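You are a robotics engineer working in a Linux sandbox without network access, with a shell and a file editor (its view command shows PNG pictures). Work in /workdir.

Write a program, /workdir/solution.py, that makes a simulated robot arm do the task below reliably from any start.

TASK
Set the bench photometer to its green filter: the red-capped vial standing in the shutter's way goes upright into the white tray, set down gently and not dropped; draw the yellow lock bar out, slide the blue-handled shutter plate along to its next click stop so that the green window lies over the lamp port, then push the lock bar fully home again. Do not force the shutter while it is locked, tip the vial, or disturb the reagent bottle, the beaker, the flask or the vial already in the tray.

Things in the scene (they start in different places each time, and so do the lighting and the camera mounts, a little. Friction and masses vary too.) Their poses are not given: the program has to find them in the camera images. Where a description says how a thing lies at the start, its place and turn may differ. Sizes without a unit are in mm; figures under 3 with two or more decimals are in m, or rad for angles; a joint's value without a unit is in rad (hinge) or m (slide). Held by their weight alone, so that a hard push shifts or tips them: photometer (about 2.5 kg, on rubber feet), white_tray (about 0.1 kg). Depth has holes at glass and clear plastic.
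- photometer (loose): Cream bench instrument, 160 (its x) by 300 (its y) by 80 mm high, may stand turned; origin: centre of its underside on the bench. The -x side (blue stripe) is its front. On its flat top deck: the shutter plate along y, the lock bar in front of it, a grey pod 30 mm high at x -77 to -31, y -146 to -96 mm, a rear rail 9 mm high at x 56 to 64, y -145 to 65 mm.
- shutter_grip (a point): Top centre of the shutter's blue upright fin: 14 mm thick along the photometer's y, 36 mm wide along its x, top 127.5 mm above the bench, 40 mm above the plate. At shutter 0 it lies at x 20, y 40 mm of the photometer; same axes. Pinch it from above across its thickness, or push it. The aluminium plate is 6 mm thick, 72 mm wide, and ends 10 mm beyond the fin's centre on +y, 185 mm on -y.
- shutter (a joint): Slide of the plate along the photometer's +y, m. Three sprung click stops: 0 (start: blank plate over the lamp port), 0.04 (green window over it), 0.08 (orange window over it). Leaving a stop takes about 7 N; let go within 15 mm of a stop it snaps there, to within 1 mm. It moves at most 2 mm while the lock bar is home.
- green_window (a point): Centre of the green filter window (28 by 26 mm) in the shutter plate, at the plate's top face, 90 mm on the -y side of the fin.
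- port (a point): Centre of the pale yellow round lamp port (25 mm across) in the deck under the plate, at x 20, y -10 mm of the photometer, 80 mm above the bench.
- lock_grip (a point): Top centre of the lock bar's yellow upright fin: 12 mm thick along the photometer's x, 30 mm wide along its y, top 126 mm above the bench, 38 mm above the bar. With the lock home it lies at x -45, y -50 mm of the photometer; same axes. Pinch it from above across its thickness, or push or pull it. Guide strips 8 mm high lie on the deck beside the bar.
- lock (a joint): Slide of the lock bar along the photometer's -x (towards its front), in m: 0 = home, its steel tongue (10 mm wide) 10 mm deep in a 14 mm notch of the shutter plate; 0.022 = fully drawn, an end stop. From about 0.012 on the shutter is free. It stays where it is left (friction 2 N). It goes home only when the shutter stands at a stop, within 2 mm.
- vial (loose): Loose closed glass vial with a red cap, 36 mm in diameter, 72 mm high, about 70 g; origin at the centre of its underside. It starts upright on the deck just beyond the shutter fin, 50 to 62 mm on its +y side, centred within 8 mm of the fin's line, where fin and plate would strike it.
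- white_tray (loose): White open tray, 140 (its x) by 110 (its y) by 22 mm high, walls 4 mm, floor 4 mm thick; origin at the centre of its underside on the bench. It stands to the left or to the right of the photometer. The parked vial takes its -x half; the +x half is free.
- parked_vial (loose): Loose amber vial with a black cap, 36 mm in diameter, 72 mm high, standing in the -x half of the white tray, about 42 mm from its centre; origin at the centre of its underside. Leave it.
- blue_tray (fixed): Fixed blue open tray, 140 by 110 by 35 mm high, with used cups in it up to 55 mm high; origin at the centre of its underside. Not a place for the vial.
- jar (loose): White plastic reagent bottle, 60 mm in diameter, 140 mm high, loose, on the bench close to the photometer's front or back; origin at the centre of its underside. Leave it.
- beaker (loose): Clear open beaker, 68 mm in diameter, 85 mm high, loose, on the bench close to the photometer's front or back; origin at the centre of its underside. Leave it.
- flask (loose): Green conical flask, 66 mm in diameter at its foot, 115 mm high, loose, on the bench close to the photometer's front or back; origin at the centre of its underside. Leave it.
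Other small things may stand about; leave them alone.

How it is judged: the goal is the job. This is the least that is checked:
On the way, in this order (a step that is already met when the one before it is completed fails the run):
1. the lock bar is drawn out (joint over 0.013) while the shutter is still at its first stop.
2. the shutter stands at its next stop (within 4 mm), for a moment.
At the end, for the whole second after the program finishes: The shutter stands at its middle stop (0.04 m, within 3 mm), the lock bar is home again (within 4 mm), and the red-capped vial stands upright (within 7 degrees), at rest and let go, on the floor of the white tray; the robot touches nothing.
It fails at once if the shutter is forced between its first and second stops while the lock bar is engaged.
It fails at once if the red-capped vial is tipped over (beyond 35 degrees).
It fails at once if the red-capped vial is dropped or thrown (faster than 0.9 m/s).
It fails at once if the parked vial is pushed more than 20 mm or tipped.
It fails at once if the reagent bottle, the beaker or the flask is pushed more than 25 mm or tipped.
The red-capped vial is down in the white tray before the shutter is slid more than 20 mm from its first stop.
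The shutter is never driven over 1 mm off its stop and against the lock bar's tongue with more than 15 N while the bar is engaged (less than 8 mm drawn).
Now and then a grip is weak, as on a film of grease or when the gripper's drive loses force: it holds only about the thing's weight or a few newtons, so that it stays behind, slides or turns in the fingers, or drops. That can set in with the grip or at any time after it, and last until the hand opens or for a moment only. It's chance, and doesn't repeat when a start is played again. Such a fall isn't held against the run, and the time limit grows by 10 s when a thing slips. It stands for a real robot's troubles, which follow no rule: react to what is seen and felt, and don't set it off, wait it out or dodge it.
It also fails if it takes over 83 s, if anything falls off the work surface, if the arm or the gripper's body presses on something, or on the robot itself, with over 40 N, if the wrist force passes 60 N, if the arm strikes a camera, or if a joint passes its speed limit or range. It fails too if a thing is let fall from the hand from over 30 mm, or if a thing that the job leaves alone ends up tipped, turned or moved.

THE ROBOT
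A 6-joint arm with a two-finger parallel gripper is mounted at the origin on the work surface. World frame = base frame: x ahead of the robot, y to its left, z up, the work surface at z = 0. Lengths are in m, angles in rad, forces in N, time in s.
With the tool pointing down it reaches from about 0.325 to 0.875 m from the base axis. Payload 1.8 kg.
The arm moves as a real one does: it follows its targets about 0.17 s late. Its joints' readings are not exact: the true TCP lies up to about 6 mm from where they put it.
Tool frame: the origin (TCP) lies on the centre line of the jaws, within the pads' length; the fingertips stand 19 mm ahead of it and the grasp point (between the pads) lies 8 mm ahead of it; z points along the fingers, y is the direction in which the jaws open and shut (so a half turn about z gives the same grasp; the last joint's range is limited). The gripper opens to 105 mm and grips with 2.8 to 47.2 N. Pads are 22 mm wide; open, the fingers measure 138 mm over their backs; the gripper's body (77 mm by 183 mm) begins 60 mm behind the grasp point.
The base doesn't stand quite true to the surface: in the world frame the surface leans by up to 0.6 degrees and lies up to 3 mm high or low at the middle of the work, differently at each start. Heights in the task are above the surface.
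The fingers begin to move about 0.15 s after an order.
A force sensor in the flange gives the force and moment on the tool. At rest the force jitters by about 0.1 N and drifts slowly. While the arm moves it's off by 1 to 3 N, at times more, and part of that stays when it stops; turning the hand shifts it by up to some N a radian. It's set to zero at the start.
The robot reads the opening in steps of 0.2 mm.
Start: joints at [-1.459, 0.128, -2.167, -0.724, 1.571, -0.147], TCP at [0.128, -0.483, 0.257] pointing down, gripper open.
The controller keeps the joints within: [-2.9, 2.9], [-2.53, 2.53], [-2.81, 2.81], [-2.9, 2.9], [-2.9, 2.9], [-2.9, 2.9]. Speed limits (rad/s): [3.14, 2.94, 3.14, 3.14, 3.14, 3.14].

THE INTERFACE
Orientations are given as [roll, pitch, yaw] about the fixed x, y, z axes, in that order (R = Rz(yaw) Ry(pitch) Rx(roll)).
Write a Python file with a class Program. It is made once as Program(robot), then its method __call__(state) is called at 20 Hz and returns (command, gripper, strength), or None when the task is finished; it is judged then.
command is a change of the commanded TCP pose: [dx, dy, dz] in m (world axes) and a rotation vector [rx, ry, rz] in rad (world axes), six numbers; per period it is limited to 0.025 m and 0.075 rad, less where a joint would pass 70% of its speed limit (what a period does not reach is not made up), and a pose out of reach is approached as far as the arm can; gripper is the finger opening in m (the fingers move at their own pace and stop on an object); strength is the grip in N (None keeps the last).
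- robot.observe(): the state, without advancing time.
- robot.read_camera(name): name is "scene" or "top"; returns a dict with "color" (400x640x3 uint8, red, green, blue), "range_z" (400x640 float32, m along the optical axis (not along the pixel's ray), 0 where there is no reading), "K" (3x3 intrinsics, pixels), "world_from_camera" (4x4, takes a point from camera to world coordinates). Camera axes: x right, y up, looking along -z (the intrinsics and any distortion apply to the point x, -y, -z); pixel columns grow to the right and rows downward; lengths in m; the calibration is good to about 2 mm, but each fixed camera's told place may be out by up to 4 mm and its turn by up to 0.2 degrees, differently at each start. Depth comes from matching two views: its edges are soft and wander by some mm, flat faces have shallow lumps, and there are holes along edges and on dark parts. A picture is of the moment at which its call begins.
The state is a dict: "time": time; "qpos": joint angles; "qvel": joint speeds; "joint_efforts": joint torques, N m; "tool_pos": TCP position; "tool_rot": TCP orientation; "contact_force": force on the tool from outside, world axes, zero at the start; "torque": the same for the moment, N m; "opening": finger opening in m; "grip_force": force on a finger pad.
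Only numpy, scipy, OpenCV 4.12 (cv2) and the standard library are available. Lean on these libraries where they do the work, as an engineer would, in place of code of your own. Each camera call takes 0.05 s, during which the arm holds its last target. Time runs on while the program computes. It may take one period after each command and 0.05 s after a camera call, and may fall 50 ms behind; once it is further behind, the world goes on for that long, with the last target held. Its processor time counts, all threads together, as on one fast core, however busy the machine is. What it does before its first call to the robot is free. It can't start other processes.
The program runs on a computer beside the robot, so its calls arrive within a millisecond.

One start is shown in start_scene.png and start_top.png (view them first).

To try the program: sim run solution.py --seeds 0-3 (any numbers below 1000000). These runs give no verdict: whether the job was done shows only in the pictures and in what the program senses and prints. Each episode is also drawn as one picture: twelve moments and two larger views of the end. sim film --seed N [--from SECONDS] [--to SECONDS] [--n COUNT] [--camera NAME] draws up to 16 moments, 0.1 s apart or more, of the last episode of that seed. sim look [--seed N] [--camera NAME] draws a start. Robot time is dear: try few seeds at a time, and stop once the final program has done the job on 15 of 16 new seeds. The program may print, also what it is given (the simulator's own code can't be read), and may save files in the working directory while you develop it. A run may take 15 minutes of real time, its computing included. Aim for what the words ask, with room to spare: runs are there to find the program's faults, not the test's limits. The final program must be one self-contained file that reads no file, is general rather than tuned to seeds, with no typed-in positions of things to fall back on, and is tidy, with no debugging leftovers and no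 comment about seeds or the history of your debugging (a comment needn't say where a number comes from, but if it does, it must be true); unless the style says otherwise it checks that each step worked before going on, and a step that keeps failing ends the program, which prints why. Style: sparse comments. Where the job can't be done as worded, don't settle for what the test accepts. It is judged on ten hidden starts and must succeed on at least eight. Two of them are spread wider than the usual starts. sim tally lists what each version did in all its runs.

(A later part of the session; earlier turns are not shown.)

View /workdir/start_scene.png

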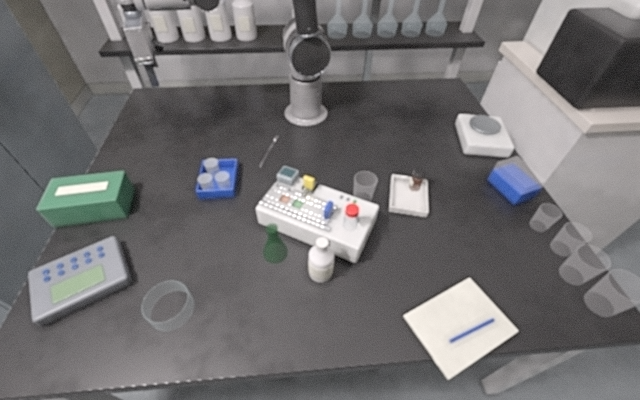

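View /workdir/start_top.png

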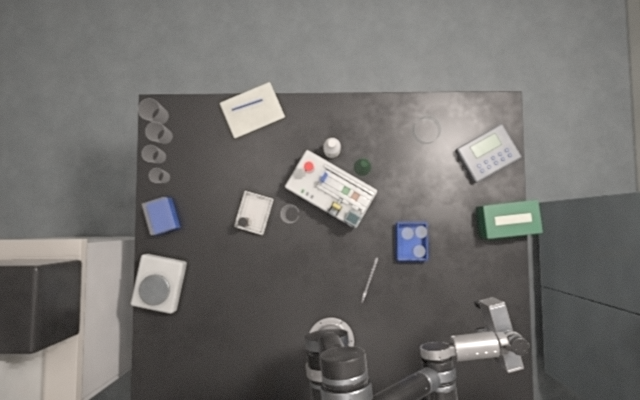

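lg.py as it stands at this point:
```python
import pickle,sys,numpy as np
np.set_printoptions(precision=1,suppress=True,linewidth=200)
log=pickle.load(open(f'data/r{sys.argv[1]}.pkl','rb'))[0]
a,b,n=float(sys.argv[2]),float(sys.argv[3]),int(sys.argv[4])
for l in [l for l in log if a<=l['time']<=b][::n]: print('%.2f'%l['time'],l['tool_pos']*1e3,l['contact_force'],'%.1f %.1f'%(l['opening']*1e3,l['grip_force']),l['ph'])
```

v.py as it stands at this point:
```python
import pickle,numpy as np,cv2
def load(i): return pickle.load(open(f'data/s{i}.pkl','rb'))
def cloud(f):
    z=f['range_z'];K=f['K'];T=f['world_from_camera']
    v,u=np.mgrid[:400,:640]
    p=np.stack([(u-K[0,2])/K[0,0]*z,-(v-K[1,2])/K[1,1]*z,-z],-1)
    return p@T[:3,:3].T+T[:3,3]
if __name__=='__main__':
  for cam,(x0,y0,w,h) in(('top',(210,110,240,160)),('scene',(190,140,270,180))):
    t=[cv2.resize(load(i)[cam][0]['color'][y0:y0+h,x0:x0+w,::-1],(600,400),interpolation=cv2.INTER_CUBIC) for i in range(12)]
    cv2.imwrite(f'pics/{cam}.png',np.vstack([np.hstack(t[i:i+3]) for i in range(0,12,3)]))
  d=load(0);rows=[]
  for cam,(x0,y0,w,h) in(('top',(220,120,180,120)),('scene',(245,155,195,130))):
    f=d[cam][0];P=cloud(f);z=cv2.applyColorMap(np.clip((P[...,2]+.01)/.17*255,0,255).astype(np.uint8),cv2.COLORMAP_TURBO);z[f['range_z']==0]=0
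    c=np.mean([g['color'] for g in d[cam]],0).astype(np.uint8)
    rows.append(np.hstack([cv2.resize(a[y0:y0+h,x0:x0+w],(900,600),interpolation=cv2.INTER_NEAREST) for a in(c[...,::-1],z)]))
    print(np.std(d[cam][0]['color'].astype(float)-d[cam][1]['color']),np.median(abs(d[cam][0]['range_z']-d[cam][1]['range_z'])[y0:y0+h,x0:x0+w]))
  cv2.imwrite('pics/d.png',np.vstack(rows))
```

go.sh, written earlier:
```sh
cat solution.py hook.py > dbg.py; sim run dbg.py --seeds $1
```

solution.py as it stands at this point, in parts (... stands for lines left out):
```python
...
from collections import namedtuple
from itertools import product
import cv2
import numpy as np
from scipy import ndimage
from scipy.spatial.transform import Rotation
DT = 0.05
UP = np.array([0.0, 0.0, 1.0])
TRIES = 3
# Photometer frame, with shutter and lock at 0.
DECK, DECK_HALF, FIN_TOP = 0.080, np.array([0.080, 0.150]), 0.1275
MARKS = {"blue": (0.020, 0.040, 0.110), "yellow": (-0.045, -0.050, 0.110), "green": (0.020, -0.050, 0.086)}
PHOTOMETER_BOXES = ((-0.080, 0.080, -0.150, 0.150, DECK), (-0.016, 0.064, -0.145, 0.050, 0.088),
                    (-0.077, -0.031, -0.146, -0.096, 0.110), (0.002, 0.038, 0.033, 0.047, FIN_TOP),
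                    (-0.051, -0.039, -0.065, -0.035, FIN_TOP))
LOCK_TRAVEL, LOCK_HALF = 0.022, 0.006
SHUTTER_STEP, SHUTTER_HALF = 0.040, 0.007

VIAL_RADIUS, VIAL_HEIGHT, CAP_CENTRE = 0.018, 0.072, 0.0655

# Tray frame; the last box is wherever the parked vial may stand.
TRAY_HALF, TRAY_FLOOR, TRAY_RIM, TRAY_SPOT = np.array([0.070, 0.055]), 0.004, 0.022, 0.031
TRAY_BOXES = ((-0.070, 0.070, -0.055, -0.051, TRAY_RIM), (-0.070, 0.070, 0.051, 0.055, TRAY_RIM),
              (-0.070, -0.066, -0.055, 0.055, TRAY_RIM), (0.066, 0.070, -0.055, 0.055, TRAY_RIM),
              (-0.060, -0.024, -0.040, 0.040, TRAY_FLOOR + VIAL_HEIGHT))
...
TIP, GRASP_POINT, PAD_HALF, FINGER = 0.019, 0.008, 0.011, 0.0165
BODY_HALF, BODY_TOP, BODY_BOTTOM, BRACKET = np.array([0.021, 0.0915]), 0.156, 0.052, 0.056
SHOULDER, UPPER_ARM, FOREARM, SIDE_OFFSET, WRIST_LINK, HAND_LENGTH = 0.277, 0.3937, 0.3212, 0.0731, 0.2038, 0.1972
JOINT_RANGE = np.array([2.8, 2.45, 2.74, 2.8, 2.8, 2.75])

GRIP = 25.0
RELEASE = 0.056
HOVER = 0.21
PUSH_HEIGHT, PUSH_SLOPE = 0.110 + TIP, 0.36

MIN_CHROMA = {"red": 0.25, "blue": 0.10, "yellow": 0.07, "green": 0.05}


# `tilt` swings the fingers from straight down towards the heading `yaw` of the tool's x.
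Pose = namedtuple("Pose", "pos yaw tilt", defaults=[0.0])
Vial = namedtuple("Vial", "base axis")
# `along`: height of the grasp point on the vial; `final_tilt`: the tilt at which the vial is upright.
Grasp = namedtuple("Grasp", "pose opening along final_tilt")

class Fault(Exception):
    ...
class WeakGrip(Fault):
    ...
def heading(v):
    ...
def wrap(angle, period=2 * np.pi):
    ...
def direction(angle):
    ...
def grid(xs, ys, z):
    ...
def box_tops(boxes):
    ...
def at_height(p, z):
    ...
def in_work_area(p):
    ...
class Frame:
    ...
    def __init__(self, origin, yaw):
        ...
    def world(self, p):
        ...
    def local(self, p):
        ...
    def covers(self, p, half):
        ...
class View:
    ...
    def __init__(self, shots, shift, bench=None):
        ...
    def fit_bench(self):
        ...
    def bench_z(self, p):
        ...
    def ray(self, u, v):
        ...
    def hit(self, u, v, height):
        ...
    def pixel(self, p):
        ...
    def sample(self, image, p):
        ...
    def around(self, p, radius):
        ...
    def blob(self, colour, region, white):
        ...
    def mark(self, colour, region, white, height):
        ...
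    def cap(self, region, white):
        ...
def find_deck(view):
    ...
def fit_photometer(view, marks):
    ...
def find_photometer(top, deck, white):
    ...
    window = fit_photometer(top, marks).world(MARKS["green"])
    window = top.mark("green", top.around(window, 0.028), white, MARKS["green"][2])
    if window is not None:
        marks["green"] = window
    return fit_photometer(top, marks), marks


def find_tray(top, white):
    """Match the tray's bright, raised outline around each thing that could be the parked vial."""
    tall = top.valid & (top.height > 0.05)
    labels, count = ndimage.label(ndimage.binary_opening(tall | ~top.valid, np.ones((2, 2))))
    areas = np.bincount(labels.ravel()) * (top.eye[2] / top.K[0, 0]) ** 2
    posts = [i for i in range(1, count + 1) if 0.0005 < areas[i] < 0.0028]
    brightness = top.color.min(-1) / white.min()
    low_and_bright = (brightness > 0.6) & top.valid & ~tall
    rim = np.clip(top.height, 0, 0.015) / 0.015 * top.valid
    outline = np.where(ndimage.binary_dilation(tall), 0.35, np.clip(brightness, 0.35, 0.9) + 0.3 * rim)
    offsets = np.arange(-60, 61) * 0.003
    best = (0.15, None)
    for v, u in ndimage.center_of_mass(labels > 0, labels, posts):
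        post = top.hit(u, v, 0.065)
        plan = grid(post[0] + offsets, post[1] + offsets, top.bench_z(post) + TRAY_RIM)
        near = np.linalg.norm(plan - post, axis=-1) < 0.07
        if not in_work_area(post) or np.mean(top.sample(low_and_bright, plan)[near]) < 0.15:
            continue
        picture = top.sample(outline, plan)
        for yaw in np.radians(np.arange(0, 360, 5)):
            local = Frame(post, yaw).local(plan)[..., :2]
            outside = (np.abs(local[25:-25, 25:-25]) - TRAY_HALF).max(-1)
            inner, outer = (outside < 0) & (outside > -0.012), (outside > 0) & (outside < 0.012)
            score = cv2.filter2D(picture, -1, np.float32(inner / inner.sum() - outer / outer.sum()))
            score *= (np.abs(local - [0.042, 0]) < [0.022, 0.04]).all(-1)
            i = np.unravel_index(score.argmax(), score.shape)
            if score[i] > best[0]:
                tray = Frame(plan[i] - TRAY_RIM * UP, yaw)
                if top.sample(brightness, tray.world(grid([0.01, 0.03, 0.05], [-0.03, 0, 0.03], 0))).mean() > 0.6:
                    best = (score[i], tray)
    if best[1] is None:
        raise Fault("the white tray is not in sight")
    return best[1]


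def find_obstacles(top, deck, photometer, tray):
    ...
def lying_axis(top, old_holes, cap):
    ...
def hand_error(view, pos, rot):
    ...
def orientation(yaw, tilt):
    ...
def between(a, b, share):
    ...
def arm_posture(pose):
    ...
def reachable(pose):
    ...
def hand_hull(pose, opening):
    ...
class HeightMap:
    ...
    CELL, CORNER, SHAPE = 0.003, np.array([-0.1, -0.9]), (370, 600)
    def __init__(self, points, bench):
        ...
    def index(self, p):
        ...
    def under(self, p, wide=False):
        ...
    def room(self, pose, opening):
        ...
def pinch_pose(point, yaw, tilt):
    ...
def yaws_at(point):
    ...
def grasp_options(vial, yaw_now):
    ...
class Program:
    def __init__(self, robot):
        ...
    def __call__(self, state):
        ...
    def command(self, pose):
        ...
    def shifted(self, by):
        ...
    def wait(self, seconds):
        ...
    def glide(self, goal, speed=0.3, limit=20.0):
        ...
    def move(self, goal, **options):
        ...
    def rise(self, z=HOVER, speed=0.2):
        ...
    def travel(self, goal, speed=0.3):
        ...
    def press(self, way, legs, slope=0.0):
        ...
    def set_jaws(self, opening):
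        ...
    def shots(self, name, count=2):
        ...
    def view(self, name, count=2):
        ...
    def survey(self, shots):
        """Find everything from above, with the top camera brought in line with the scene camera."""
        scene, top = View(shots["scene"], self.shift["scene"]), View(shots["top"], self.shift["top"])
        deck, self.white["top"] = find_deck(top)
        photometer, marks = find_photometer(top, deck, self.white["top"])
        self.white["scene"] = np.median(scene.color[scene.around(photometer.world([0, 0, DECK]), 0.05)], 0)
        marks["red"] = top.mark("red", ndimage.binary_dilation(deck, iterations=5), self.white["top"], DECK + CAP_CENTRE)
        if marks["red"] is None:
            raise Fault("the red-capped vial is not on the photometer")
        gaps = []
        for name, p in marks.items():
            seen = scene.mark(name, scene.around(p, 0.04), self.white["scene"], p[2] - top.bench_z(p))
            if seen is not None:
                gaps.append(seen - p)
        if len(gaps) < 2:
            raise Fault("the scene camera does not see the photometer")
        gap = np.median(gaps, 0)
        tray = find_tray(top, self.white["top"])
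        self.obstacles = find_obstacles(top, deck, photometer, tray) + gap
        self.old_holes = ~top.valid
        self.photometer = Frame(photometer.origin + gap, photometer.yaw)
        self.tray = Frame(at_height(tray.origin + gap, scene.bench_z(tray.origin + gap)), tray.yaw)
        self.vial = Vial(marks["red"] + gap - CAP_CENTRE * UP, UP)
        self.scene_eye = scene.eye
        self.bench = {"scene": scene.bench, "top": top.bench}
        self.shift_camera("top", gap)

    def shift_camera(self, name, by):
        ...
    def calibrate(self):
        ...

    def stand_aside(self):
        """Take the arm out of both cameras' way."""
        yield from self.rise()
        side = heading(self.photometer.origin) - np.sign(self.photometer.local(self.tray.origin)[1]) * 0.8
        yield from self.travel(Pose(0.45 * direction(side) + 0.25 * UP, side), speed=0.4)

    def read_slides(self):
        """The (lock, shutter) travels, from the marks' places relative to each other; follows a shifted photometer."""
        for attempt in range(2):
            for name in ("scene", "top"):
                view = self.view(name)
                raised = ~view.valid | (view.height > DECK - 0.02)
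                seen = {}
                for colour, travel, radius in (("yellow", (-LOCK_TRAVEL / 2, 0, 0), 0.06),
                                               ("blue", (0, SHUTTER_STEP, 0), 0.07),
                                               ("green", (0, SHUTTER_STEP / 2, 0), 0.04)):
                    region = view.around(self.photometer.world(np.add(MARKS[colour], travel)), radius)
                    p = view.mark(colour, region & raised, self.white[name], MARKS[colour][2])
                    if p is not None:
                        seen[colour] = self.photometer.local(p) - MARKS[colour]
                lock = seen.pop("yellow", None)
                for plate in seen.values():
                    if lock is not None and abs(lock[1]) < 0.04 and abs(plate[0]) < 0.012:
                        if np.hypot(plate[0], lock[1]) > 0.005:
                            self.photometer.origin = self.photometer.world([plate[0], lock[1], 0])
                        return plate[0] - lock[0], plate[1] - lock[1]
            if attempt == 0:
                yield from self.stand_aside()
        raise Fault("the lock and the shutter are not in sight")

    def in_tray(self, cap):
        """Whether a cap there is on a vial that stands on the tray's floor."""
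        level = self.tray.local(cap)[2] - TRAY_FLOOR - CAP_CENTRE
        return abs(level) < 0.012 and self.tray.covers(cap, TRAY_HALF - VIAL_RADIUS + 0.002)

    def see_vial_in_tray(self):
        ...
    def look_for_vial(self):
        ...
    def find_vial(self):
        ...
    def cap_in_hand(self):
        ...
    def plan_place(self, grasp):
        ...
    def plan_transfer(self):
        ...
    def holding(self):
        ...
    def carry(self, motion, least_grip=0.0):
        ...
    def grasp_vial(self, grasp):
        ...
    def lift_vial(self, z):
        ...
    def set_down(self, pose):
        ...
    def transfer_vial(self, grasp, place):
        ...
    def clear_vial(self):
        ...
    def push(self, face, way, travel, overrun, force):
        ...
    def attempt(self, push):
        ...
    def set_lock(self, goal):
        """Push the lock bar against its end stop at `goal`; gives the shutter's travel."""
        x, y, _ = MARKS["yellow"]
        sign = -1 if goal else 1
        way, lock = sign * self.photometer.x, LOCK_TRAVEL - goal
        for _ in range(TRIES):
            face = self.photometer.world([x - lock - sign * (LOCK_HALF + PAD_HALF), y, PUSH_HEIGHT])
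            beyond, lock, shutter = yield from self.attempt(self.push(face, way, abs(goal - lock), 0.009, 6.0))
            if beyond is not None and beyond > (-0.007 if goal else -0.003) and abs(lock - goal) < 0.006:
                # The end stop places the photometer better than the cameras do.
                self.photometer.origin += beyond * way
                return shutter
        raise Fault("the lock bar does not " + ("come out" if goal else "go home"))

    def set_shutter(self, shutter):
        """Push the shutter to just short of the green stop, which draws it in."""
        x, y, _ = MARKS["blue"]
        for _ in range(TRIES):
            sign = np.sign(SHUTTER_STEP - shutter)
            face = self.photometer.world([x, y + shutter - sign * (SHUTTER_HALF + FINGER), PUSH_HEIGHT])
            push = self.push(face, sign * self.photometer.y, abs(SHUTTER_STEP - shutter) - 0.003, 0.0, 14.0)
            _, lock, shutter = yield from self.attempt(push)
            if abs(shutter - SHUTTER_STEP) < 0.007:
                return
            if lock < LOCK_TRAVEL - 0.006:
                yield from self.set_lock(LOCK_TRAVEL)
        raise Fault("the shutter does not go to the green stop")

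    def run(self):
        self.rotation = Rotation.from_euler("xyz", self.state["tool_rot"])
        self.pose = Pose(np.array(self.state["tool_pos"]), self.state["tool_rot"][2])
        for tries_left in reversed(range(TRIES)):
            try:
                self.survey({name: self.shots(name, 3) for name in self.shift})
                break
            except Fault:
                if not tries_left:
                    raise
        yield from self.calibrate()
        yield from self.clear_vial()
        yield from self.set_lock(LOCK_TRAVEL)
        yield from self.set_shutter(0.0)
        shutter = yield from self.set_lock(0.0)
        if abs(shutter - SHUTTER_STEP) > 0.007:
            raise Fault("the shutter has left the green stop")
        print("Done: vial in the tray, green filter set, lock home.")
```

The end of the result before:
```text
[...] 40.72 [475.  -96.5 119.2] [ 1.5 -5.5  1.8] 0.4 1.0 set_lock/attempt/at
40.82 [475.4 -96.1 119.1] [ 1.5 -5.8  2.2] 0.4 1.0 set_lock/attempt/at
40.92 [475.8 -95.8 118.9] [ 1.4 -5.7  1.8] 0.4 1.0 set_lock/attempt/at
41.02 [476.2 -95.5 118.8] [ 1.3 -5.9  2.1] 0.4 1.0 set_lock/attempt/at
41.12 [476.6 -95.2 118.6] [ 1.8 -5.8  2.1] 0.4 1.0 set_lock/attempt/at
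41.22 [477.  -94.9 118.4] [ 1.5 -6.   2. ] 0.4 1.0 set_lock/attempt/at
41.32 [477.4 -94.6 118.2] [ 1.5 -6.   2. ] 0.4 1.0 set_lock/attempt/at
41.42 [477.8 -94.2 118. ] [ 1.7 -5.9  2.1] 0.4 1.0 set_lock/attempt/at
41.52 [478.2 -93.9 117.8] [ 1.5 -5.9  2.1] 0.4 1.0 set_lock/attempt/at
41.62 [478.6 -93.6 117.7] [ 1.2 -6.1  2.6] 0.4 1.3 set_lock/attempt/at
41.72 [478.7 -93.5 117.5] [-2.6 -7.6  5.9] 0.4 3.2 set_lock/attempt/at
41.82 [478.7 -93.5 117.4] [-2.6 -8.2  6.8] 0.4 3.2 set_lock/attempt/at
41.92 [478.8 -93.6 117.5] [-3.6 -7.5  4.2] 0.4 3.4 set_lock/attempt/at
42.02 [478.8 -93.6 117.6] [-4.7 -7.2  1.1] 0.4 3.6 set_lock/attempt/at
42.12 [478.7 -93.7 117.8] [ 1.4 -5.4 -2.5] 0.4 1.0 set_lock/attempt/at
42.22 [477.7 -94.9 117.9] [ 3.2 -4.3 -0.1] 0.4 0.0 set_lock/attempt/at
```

```bash
cd /workdir; python3 - <<'E'
s=open('solution.py').read()
def rep(a,b):
    global s
    assert a in s,a
    s=s.replace(a,b)
rep('''                        if np.hypot(plate[0], lock[1]) > 0.005:
                            self.photometer.origin = self.photometer.world([plate[0], lock[1], 0])
''','''                        moved = np.array([plate[0], lock[1], 0])
                        self.photometer.origin = self.photometer.world(moved * (np.abs(moved) > 0.005))
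''')
rep("abs(lock - goal) < 0.006","abs(lock - goal) < 0.008")
rep("lock < LOCK_TRAVEL - 0.006","lock < LOCK_TRAVEL - 0.008")
rep('''"green": 0.05}


#''','''"green": 0.05}

#''')
open('solution.py','w').write(s)
E
sim run solution.py --seeds 3000-3007
```

```text
seed 3000: ran (56.03 s, 1.23 s of it while the program computed)
  peaks (forces smoothed over 0.04 s; joint_speed as a share of its limit): {'wrist_N': 14.49, 'joint_speed': 0.29}
  printed:
    Looking for the vial again: the grip on the vial went weak
    Done: vial in the tray, green filter set, lock home.
seed 3001: ran (42.67 s, 0.87 s of it while the program computed)
  peaks (forces smoothed over 0.04 s; joint_speed as a share of its limit): {'wrist_N': 12.3, 'joint_speed': 0.37}
  printed:
    Done: vial in the tray, green filter set, lock home.
seed 3002: ran (42.93 s, 0.33 s of it while the program computed)
  peaks (forces smoothed over 0.04 s; joint_speed as a share of its limit): {'wrist_N': 14.07, 'joint_speed': 0.47}
  printed:
    Done: vial in the tray, green filter set, lock home.
seed 3003: ran (55.0 s, 0.9 s of it while the program computed)
  peaks (forces smoothed over 0.04 s; joint_speed as a share of its limit): {'wrist_N': 12.84, 'joint_speed': 0.34}
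  printed:
    Stopped: the lock bar does not go home
seed 3004: ran (42.33 s, 0.47 s of it while the program computed)
  peaks (forces smoothed over 0.04 s; joint_speed as a share of its limit): {'wrist_N': 15.55, 'joint_speed': 0.22}
  printed:
    Done: vial in the tray, green filter set, lock home.
seed 3005: ran (43.19 s, 0.84 s of it while the program computed)
  peaks (forces smoothed over 0.04 s; joint_speed as a share of its limit): {'wrist_N': 16.37, 'joint_speed': 0.37}
  printed:
    Done: vial in the tray, green filter set, lock home.
seed 3006: ran (45.33 s, 1.23 s of it while the program computed)
  peaks (forces smoothed over 0.04 s; joint_speed as a share of its limit): {'wrist_N': 13.33, 'joint_speed': 0.31}
  printed:
    Done: vial in the tray, green filter set, lock home.
seed 3007: ran (49.11 s, 0.51 s of it while the program computed)
  peaks (forces smoothed over 0.04 s; joint_speed as a share of its limit): {'wrist_N': 12.82, 'joint_speed': 0.37}
  printed:
    Done: vial in the tray, green filter set, lock home.
seed 3000 drawn, picture: /workdir/pics/film_88_3000.png
seed 3001 drawn, picture: /workdir/pics/film_88_3001.png
seed 3002 drawn, picture: /workdir/pics/film_88_3002.png
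seed 3003 drawn, picture: /workdir/pics/film_88_3003.png
seed 3004 drawn, picture: /workdir/pics/film_88_3004.png
seed 3005 drawn, picture: /workdir/pics/film_88_3005.png
seed 3006 drawn, picture: /workdir/pics/film_88_3006.png
seed 3007 drawn, picture: /workdir/pics/film_88_3007.png
8 run
```

```bash
cd /workdir; sh go.sh 3003-3003 | tee o.txt; k=$(grep -o 'log [0-9]*' o.txt | cut -d' ' -f2); python3 lg.py $k 19 44 2 | grep -E "press|push/wait" | cut -c1-62
```

View /workdir/pics/film_88_3003.png

```text
seed 3003: ran (54.83 s, 0.48 s of it while the program computed)
  peaks (forces smoothed over 0.04 s; joint_speed as a share of its limit): {'wrist_N': 15.89, 'joint_speed': 0.34}
  printed:
    hand error [1.8591 2.2469 3.9252]
    plan [-8.  0. -7.  0.] 0.066 0.04 0.018000000000000002 0.018000000000000002
    cap_in_hand 16.9
    cap_in_hand 16.3
    in tray [26.8805  0.4156 70.0245]
       yellow [-20.5842   1.1226]
    push [0.5, 22.0, -4.9]
       yellow [-21.9335  -3.1003]
    push [None, 21.4, 37.7]
       yellow [-7.5422  0.5052]
    push [-5.9, 5.4, 35.2]
       yellow [-7.4555  0.331 ]
    push [-5.7, 5.9, 34.6]
       yellow [-7.3406  0.4703]
    push [-5.7, 4.8, 35.7]
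    Stopped: the lock bar does not go home
    log 25191 t 53.3833
seed 3003 drawn, picture: /workdir/pics/film_89_3003.png
1 run
24.63 [454.6 112.2 134.1] [ 2.8 -2.7  0.4] 0.4 0.0 set_lock/at
24.73 [454.2 112.2 134. ] [ 2.7 -2.8  0.2] 0.4 0.0 set_lock/at
24.83 [452.9 112.1 133.6] [ 3.1 -2.4  0.5] 0.4 0.0 set_lock/at
24.93 [451.4 112.  133.2] [ 3.3 -2.5  0.5] 0.4 0.0 set_lock/at
25.03 [449.9 111.7 132.8] [ 3.4 -2.5  0.5] 0.4 0.0 set_lock/at
25.13 [448.4 111.5 132.2] [ 3.3 -2.9  0.7] 0.4 0.0 set_lock/at
25.23 [446.6 111.4 131.2] [ 3.3 -2.6  0.1] 0.4 0.0 set_lock/at
25.33 [444.9 111.3 130.4] [ 3.1 -2.9  0.3] 0.4 0.0 set_lock/at
25.43 [443.3 111.1 129.8] [ 3.2 -2.2  0.5] 0.4 0.0 set_lock/at
25.53 [442.  109.9 129.4] [ 3.3 -2.9  0.5] 0.4 0.0 set_lock/at
25.63 [440.7 108.6 128.8] [ 4.  -2.5  0.4] 0.4 0.0 set_lock/at
25.73 [439.8 107.7 128.7] [ 5.4 -0.5  1.8] 0.4 1.0 set_lock/at
25.83 [438.4 107.  128.2] [ 5.6 -1.   1.8] 0.4 1.1 set_lock/at
25.93 [436.8 106.2 127.5] [ 5.2 -1.6  2.2] 0.4 1.1 set_lock/at
26.03 [435.2 105.6 126.8] [ 5.1 -1.8  2.2] 0.4 1.1 set_lock/at
26.13 [433.5 105.  126.1] [ 5.2 -1.8  1.4] 0.4 1.1 set_lock/at
26.23 [431.9 104.5 125.5] [ 5.  -1.9  2.3] 0.4 1.1 set_lock/at
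26.33 [430.4 104.  124.8] [ 5.  -2.   2.2] 0.4 1.1 set_lock/at
26.43 [428.8 103.6 124.2] [ 5.4 -2.6  2.3] 0.4 1.1 set_lock/at
26.53 [427.3 103.  123.6] [ 4.9 -1.9  2.3] 0.4 1.1 set_lock/at
26.63 [425.8 102.6 123.1] [ 5.3 -1.7  2.2] 0.4 1.0 set_lock/at
26.73 [424.8 102.2 122.6] [ 5.7 -1.8  2.4] 0.4 1.0 set_lock/at
26.83 [424.2 102.1 122.4] [ 5.1 -1.8  1.9] 0.4 1.0 set_lock/at
26.93 [423.7 101.9 122.3] [ 5.5 -2.1  2.3] 0.4 1.0 set_lock/at
27.03 [423.3 101.7 122.1] [ 5.2 -1.8  2. ] 0.4 1.0 set_lock/at
27.13 [422.8 101.6 121.9] [ 5.4 -2.1  2.2] 0.4 1.0 set_lock/at
27.23 [422.3 101.4 121.8] [ 5.6 -2.1  2. ] 0.4 1.0 set_lock/at
27.33 [421.8 101.3 121.6] [ 5.4 -2.7  2.2] 0.4 1.0 set_lock/at
27.43 [421.4 101.1 121.4] [ 5.3 -2.   2.2] 0.4 1.0 set_lock/at
27.53 [420.9 100.9 121.2] [ 5.4 -2.4  2.4] 0.4 1.0 set_lock/at
27.63 [420.4 100.8 121. ] [ 5.2 -2.   1.9] 0.4 1.0 set_lock/at
27.73 [420.1 100.7 121. ] [ 7.  -1.   1.1] 0.4 1.9 set_lock/at
27.83 [420.  100.6 121. ] [9.3 0.2 0.7] 0.4 3.2 set_lock/attem
27.93 [419.9 100.6 121. ] [10.   1.1  1.2] 0.4 3.7 set_lock/at
28.23 [420.4 100.5 120.4] [ 3.2 -2.2  0.8] 0.4 0.1 set_lock/at
28.33 [422.3 100.6 119. ] [ 3.3 -2.8 -0.3] 0.4 0.0 set_lock/at
28.43 [425.2 100.8 119.3] [ 3.2 -3.   0.3] 0.4 0.0 set_lock/at
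32.18 [475.8 174.5 134. ] [ 3.2 -2.3  0.3] 0.4 0.0 set_shutter
32.28 [475.8 174.6 134.1] [ 3.  -3.1  0.4] 0.4 0.0 set_shutter
32.38 [475.5 175.8 134.3] [ 3.1 -2.8  0.7] 0.4 0.0 set_shutter
32.48 [475.  177.2 133.8] [ 3.  -3.6  0.1] 0.4 0.0 set_shutter
32.58 [474.4 178.6 132.7] [ 3.3 -2.5  0.3] 0.4 0.0 set_shutter
32.68 [473.8 180.  131.9] [ 3.7 -2.7  0.3] 0.4 0.0 set_shutter
32.78 [473.3 181.4 131.3] [ 3.5 -3.1  0.2] 0.4 0.0 set_shutter
32.88 [472.9 182.9 130.8] [ 3.7 -2.9  0.1] 0.4 0.0 set_shutter
32.98 [472.4 184.4 130.3] [ 3.3 -3.1  0. ] 0.4 0.0 set_shutter
33.08 [471.9 185.9 129.7] [ 3.6 -3.2  0.1] 0.4 0.0 set_shutter
33.18 [471.4 187.4 129.1] [ 2.9 -3.2  0.4] 0.4 0.0 set_shutter
33.28 [470.9 188.8 128.6] [ 3.2 -5.4  2.6] 0.4 1.3 set_shutter
33.38 [470.8 189.9 128.3] [  1.4 -10.    6.2] 0.4 3.5 set_shut
33.48 [470.6 191.1 128.1] [  2.2 -11.    7.5] 0.4 3.9 set_shut
33.58 [470.4 192.6 127.8] [  2.8 -10.9   7.8] 0.4 4.0 set_shut
33.68 [470.  194.1 127.4] [  4.7 -10.9   7.5] 0.4 4.1 set_shut
33.78 [469.6 195.6 126.9] [  5.2 -10.3   8. ] 0.4 4.1 set_shut
33.88 [469.2 197.1 126.5] [  6.3 -10.4   8.1] 0.4 4.1 set_shut
33.98 [468.6 198.6 125.9] [  6.3 -10.4   8.1] 0.4 4.2 set_shut
34.08 [468.1 200.1 125.3] [  6.8 -10.5   8.3] 0.4 4.2 set_shut
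34.18 [467.5 201.6 124.7] [  6.8 -10.2   8.4] 0.4 4.3 set_shut
34.28 [467.  203.1 124.1] [ 7.2 -9.5  8. ] 0.4 4.1 set_shutter
34.38 [466.1 204.7 123.2] [ 6.9 -8.4  5.6] 0.4 3.1 set_shutter
34.48 [465.2 206.3 122.2] [ 6.2 -5.8  4.5] 0.4 2.2 set_shutter
34.58 [463.9 208.1 120.9] [ 4.  -3.2  1.1] 0.4 0.4 set_shutter
34.68 [462.6 210.  119.6] [ 3.  -2.1  0.5] 0.4 0.0 set_shutter
34.78 [461.9 211.6 118.9] [ 3.3 -2.5  0.3] 0.4 0.0 set_shutter
34.88 [461.4 213.  118.4] [ 2.9 -2.6  0.4] 0.4 0.0 set_shutter
34.98 [460.8 214.4 117.8] [ 3.1 -2.1  0.4] 0.4 0.0 set_shutter
35.08 [460.1 215.9 117.1] [ 3.5 -2.3 -0. ] 0.4 0.0 set_shutter
35.18 [459.5 217.3 116.4] [ 3.2 -2.6  0.3] 0.4 0.0 set_shutter
35.28 [458.9 218.7 115.8] [ 2.8 -2.7  0.2] 0.4 0.0 set_shutter
35.38 [459.4 220.6 115.9] [ 3.  -2.4  0.6] 0.4 0.0 set_shutter
35.78 [459.7 222.4 115.6] [ 3.3 -2.6  0.3] 0.4 0.0 set_shutter
35.88 [460.9 220.2 115.7] [ 2.9 -2.7  0.3] 0.4 0.0 set_shutter
40.03 [380.5  87.6 134.4] [ 3.4 -2.7  0.3] 0.4 0.0 set_lock/at
40.13 [380.5  87.6 134.4] [ 3.1 -3.   0.8] 0.4 0.0 set_lock/at
40.23 [380.   87.6 133. ] [ 2.8 -2.5  0.6] 0.4 0.0 set_lock/at
40.33 [379.6  87.5 131.1] [ 2.6 -2.6  0.5] 0.4 0.0 set_lock/at
40.43 [382.2  87.7 130.9] [ 2.9 -2.5  0.8] 0.4 0.0 set_lock/at
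40.53 [385.1  87.8 130.9] [ 3.2 -3.   0.4] 0.4 0.0 set_lock/at
40.63 [387.5  87.8 130.8] [ 3.2 -2.7  0.3] 0.4 0.0 set_lock/at
40.73 [389.3  87.9 130.4] [ 0.7 -3.1  2.2] 0.4 1.0 set_lock/at
40.83 [391.   88.9 130. ] [ 0.9 -4.7  1.4] 0.4 1.1 set_lock/at
40.93 [392.7  90.1 129.5] [ 1.1 -5.   1.4] 0.4 1.0 set_lock/at
41.03 [394.2  91.2 129.1] [ 1.6 -4.8  1.9] 0.4 1.0 set_lock/at
41.13 [395.8  92.1 128.7] [ 1.4 -3.8  2.2] 0.4 1.0 set_lock/at
41.23 [397.4  92.9 128.2] [ 1.5 -3.9  2.1] 0.4 1.0 set_lock/at
41.33 [399.   93.6 127.7] [ 1.5 -4.1  2.2] 0.4 1.0 set_lock/at
41.43 [400.6  94.2 127.2] [ 1.2 -3.5  2.4] 0.4 1.0 set_lock/at
41.53 [402.2  94.7 126.8] [ 1.3 -3.2  2.1] 0.4 1.0 set_lock/at
41.63 [403.4  95.1 125.8] [ 1.4 -3.5  2.3] 0.4 1.0 set_lock/at
41.73 [404.7  95.6 125. ] [ 1.1 -3.3  2.3] 0.4 1.0 set_lock/at
41.83 [406.2  96.1 124.4] [ 1.4 -3.   2.5] 0.4 1.0 set_lock/at
41.93 [407.6  96.6 123.7] [ 1.4 -3.5  2.2] 0.4 1.0 set_lock/at
42.03 [408.9  97.1 123.1] [-4.9 -5.3  8.5] 0.4 4.2 set_lock/at
42.13 [409.   97.2 122.3] [-5.  -6.1  8.6] 0.4 4.5 set_lock/at
42.43 [408.3  97.2 121.9] [ 3.6 -2.6 -0.3] 0.4 0.0 set_lock/at
42.53 [405.1  97.  121.4] [ 3.5 -2.5  0. ] 0.4 0.0 set_lock/at
42.63 [402.1  96.9 120.6] [ 3.5 -2.4  0.3] 0.4 0.0 set_lock/at
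```

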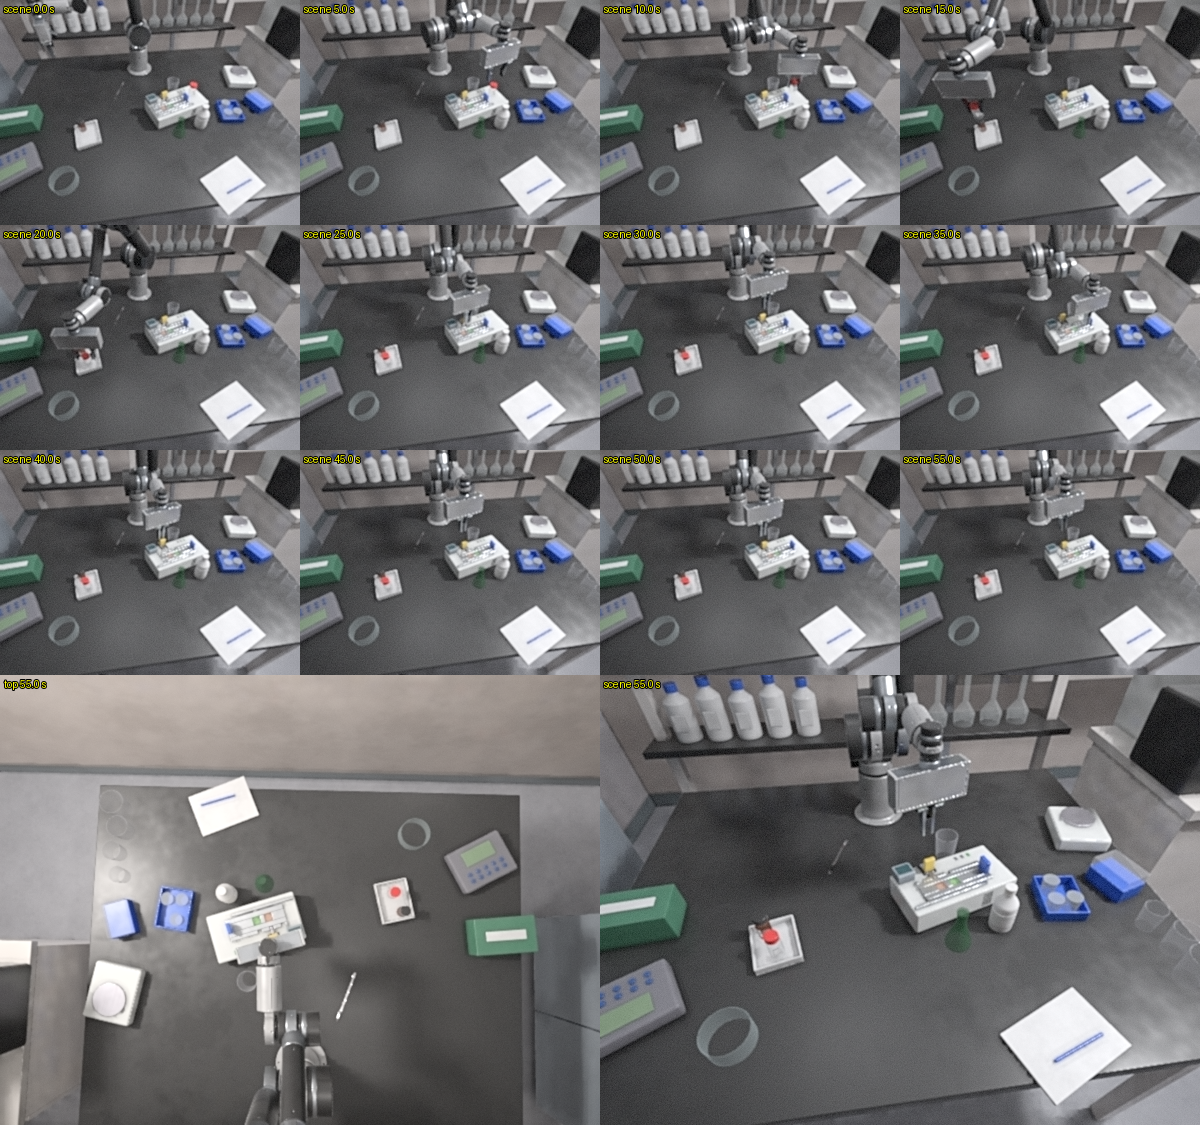

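```bash
cd /workdir; cat > a5.py <<'E'
from v import *
import solution as S
np.set_printoptions(precision=1,suppress=True)
log,pics,a,fr=pickle.load(open('data/r25191.pkl','rb'))
F=S.Frame(*fr[0]);t=[];print(F.origin*1e3)
print([(round(t,1),m) for t,m,f in pics])
for sh in([f for t,m,f in pics[:6] if m=='scene'],[f for t,m,f in pics[-2:]]):
    v=S.View(sh,a['shift']['scene'],a['bench']['scene']);im=v.color.astype(np.uint8)[...,::-1].copy();m2=im.copy()
    raised=~v.valid|(v.height>.06);m2[~raised]//=3
    for c,r in(('yellow',.06),('blue',.07),('green',.05)):
        for R in(raised,True):
            reg=v.around(F.world(S.MARKS[c]),r)&R;b=v.blob(c,reg,a['white']['scene']);print(c,(F.local(v.hit(b[0],b[1],S.MARKS[c][2]))-S.MARKS[c])[:2]*1e3,b[2].sum(),end=' ')
            if R is raised: m2[b[2]]=(255,0,255)
        print()
    t.append(np.hstack([cv2.resize(x[160:280,295:460],None,fx=5,fy=5,interpolation=0) for x in(im,m2)]))
cv2.imwrite('pics/d.png',np.vstack(t))
E
python3 a5.py
```

View /workdir/pics/d.png

```text
[457.4 166.4  -1. ]
[(0.0, 'scene'), (0.0, 'scene'), (0.0, 'scene'), (0.0, 'top'), (0.0, 'top'), (0.0, 'top'), (43.7, 'scene'), (43.7, 'scene'), (48.5, 'scene'), (48.5, 'scene'), (48.5, 'scene'), (53.4, 'scene'), (53.4, 'scene'), (53.4, 'scene')]
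yellow [-6.1 -0.6] 143 yellow [-7.7  0.4] 160 
blue [-0.3 -4.6] 135 blue [-0.3 -4.6] 135 
green [-3.8  0.7] 56 green [-3.8  0.7] 56 
yellow [-5.3 -1.1] 140 yellow [-7.4  0.3] 158 
blue [-0.5 34.6] 124 blue [-0.5 34.6] 124 
green [-3.9 41. ] 54 green [-3.9 41. ] 54
```

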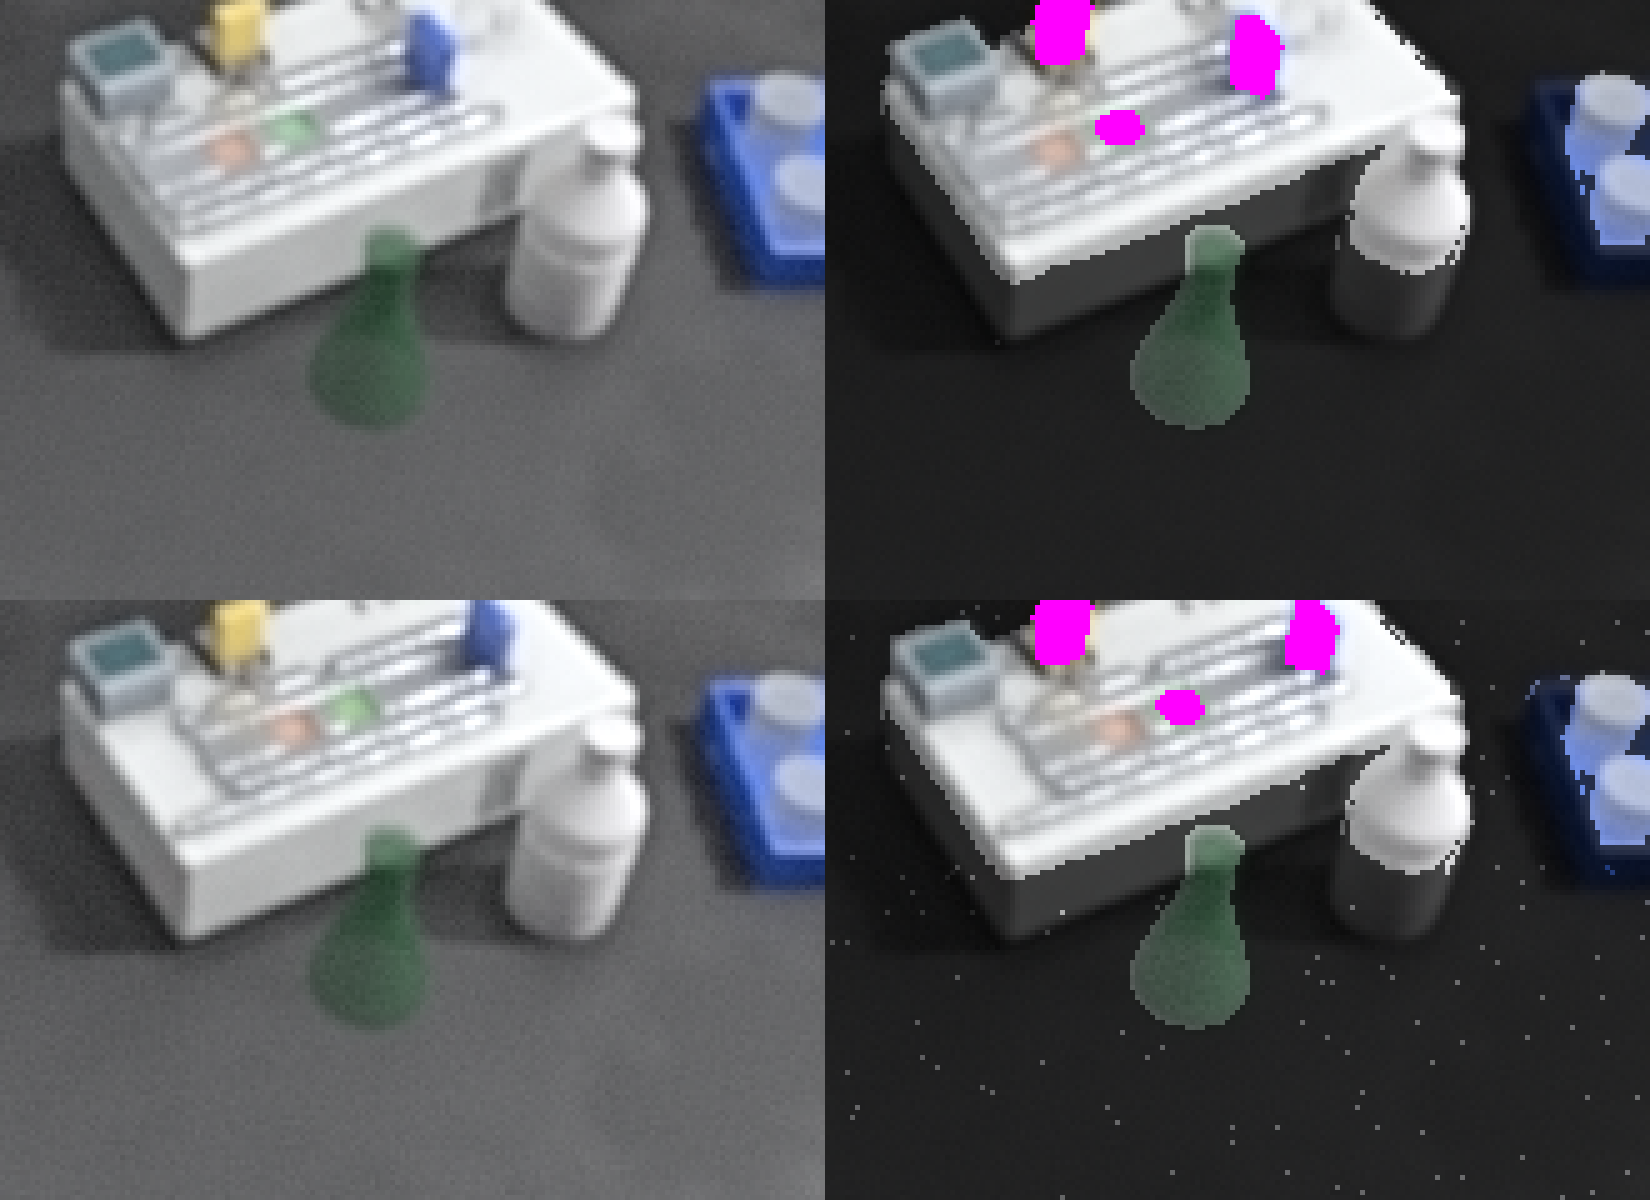

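```bash
cd /workdir; python3 - <<'E'
s=open('solution.py').read()
def rep(a,b):
    global s
    assert a in s,a
    s=s.replace(a,b)
i=s.index('    def read_slides');j=s.index('    def in_tray')
s=s[:i]+'''    def read_slides(self):
        """The (lock, shutter) travels, from how the marks have moved relative to each other since the start."""
        for attempt in range(2):
            for name in ("scene", "top"):
                seen = mark_offsets(self.view(name), self.photometer, self.white[name])
                seen = {colour: p - self.mark_bias[name].get(colour, 0) for colour, p in seen.items()}
                lock = seen.pop("yellow", None)
                for plate in seen.values():
                    if lock is not None and abs(lock[1]) < 0.04 and abs(plate[0]) < 0.012:
                        if abs(lock[1]) > 0.008:
                            print("The photometer has slid on the bench.")
                            self.photometer.origin += lock[1] * self.photometer.y
                        return plate[0] - lock[0], plate[1] - lock[1]
            if attempt == 0:
                yield from self.stand_aside()
        raise Fault("the lock and the shutter are not in sight")

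'''+s[j:]
rep('''def find_tray(''','''def mark_offsets(view, photometer, white, limit=np.inf):
    """How far each mark in sight lies from its place with shutter and lock at 0, up to `limit`."""
    raised = ~view.valid | (view.height > DECK - 0.02)
    offsets = {}
    for colour, travel, radius in (("yellow", (-LOCK_TRAVEL / 2, 0, 0), 0.06), ("green", (0, SHUTTER_STEP / 2, 0), 0.04),
                                   ("blue", (0, SHUTTER_STEP, 0), 0.07)):
        region = view.around(photometer.world(np.add(MARKS[colour], travel)), radius)
        p = view.mark(colour, region & raised if colour == "blue" else region, white, MARKS[colour][2])
        if p is not None:
            offsets[colour] = (photometer.local(p) - MARKS[colour])[:2]
    return {colour: p for colour, p in offsets.items() if np.linalg.norm(p) < limit}


def find_tray(''')
rep('''        self.scene_eye = scene.eye
''','''        self.mark_bias = {"scene": mark_offsets(scene, self.photometer, self.white["scene"], limit=0.008),
                          "top": mark_offsets(top, photometer, self.white["top"], limit=0.008)}
        self.scene_eye = scene.eye
''')
rep("abs(shutter - SHUTTER_STEP) < 0.007","abs(shutter - SHUTTER_STEP) < SNAP")
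rep("abs(shutter - SHUTTER_STEP) > 0.007","abs(shutter - SHUTTER_STEP) > SNAP")
rep("SHUTTER_STEP, SHUTTER_HALF = 0.040, 0.007\n","SHUTTER_STEP, SHUTTER_HALF = 0.040, 0.007\nSNAP = 0.010  # a shutter let go this near a stop is in it\n")
open('solution.py','w').write(s)
E
python3 - <<'E'
from v import *
import solution as S
np.set_printoptions(precision=1,suppress=True)
B={}
for i in range(48):
    p=S.Program(None);p.survey(load(i))
    for n in p.mark_bias:
        for c,x in p.mark_bias[n].items(): B.setdefault((n,c),[]).append(x*1e3)
for k,x in B.items(): print(k,len(x),np.mean(x,0),np.abs(x).max(0))
log,pics,a,fr=pickle.load(open('data/r25191.pkl','rb'))
p=S.Program(None);p.survey({n:[f for t,m,f in pics[:6] if m==n] for n in('top','scene')});p.shots=lambda n,c=2:[f for t,m,f in pics[-2:]]
try: next(p.read_slides())
except StopIteration as e: print(np.array(e.value)*1e3)
E
sim run solution.py --seeds 4000-4007
```

```text
('scene', 'yellow') 48 [-0.9 -0.6] [3.  3.8]
('scene', 'green') 48 [0.2 0.3] [2.7 2. ]
('scene', 'blue') 48 [ 1.3 -0.6] [5.9 3.1]
('top', 'yellow') 48 [-0.4 -0.3] [2.1 1.9]
('top', 'green') 48 [0.2 0.3] [1.9 2.3]
('top', 'blue') 48 [ 0.2 -0. ] [1.4 1.9]
[-0.3 40.5]
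seed 4000: ran (43.34 s, 0.54 s of it while the program computed)
  peaks (forces smoothed over 0.04 s; joint_speed as a share of its limit): {'wrist_N': 12.96, 'joint_speed': 0.36}
  printed:
    Done: vial in the tray, green filter set, lock home.
seed 4001: ran (43.79 s, 0.54 s of it while the program computed)
  peaks (forces smoothed over 0.04 s; joint_speed as a share of its limit): {'wrist_N': 13.59, 'joint_speed': 0.28}
  printed:
    Done: vial in the tray, green filter set, lock home.
seed 4002: ran (44.08 s, 1.53 s of it while the program computed)
  peaks (forces smoothed over 0.04 s; joint_speed as a share of its limit): {'wrist_N': 18.59, 'joint_speed': 0.26}
  printed:
    Done: vial in the tray, green filter set, lock home.
seed 4003: ran (45.82 s, 1.12 s of it while the program computed)
  peaks (forces smoothed over 0.04 s; joint_speed as a share of its limit): {'wrist_N': 12.08, 'joint_speed': 0.36}
  printed:
    Done: vial in the tray, green filter set, lock home.
seed 4004: ran (42.87 s, 0.57 s of it while the program computed)
  peaks (forces smoothed over 0.04 s; joint_speed as a share of its limit): {'wrist_N': 12.41, 'joint_speed': 0.33}
  printed:
    Done: vial in the tray, green filter set, lock home.
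seed 4005: ran (44.44 s, 0.99 s of it while the program computed)
  peaks (forces smoothed over 0.04 s; joint_speed as a share of its limit): {'wrist_N': 13.33, 'joint_speed': 0.38}
  printed:
    Done: vial in the tray, green filter set, lock home.
seed 4006: ran (42.19 s, 0.49 s of it while the program computed)
  peaks (forces smoothed over 0.04 s; joint_speed as a share of its limit): {'wrist_N': 14.82, 'joint_speed': 0.21}
  printed:
    Done: vial in the tray, green filter set, lock home.
seed 4007: ran (58.29 s, 0.84 s of it while the program computed)
  peaks (forces smoothed over 0.04 s; joint_speed as a share of its limit): {'wrist_N': 12.17, 'joint_speed': 0.26}
  printed:
    Looking for the vial again: the grip on the vial went weak
    Done: vial in the tray, green filter set, lock home.
seed 4000 drawn, picture: /workdir/pics/film_97_4000.png
seed 4001 drawn, picture: /workdir/pics/film_97_4001.png
seed 4002 drawn, picture: /workdir/pics/film_97_4002.png
seed 4003 drawn, picture: /workdir/pics/film_97_4003.png
seed 4004 drawn, picture: /workdir/pics/film_97_4004.png
seed 4005 drawn, picture: /workdir/pics/film_97_4005.png
seed 4006 drawn, picture: /workdir/pics/film_97_4006.png
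seed 4007 drawn, picture: /workdir/pics/film_97_4007.png
8 run
```

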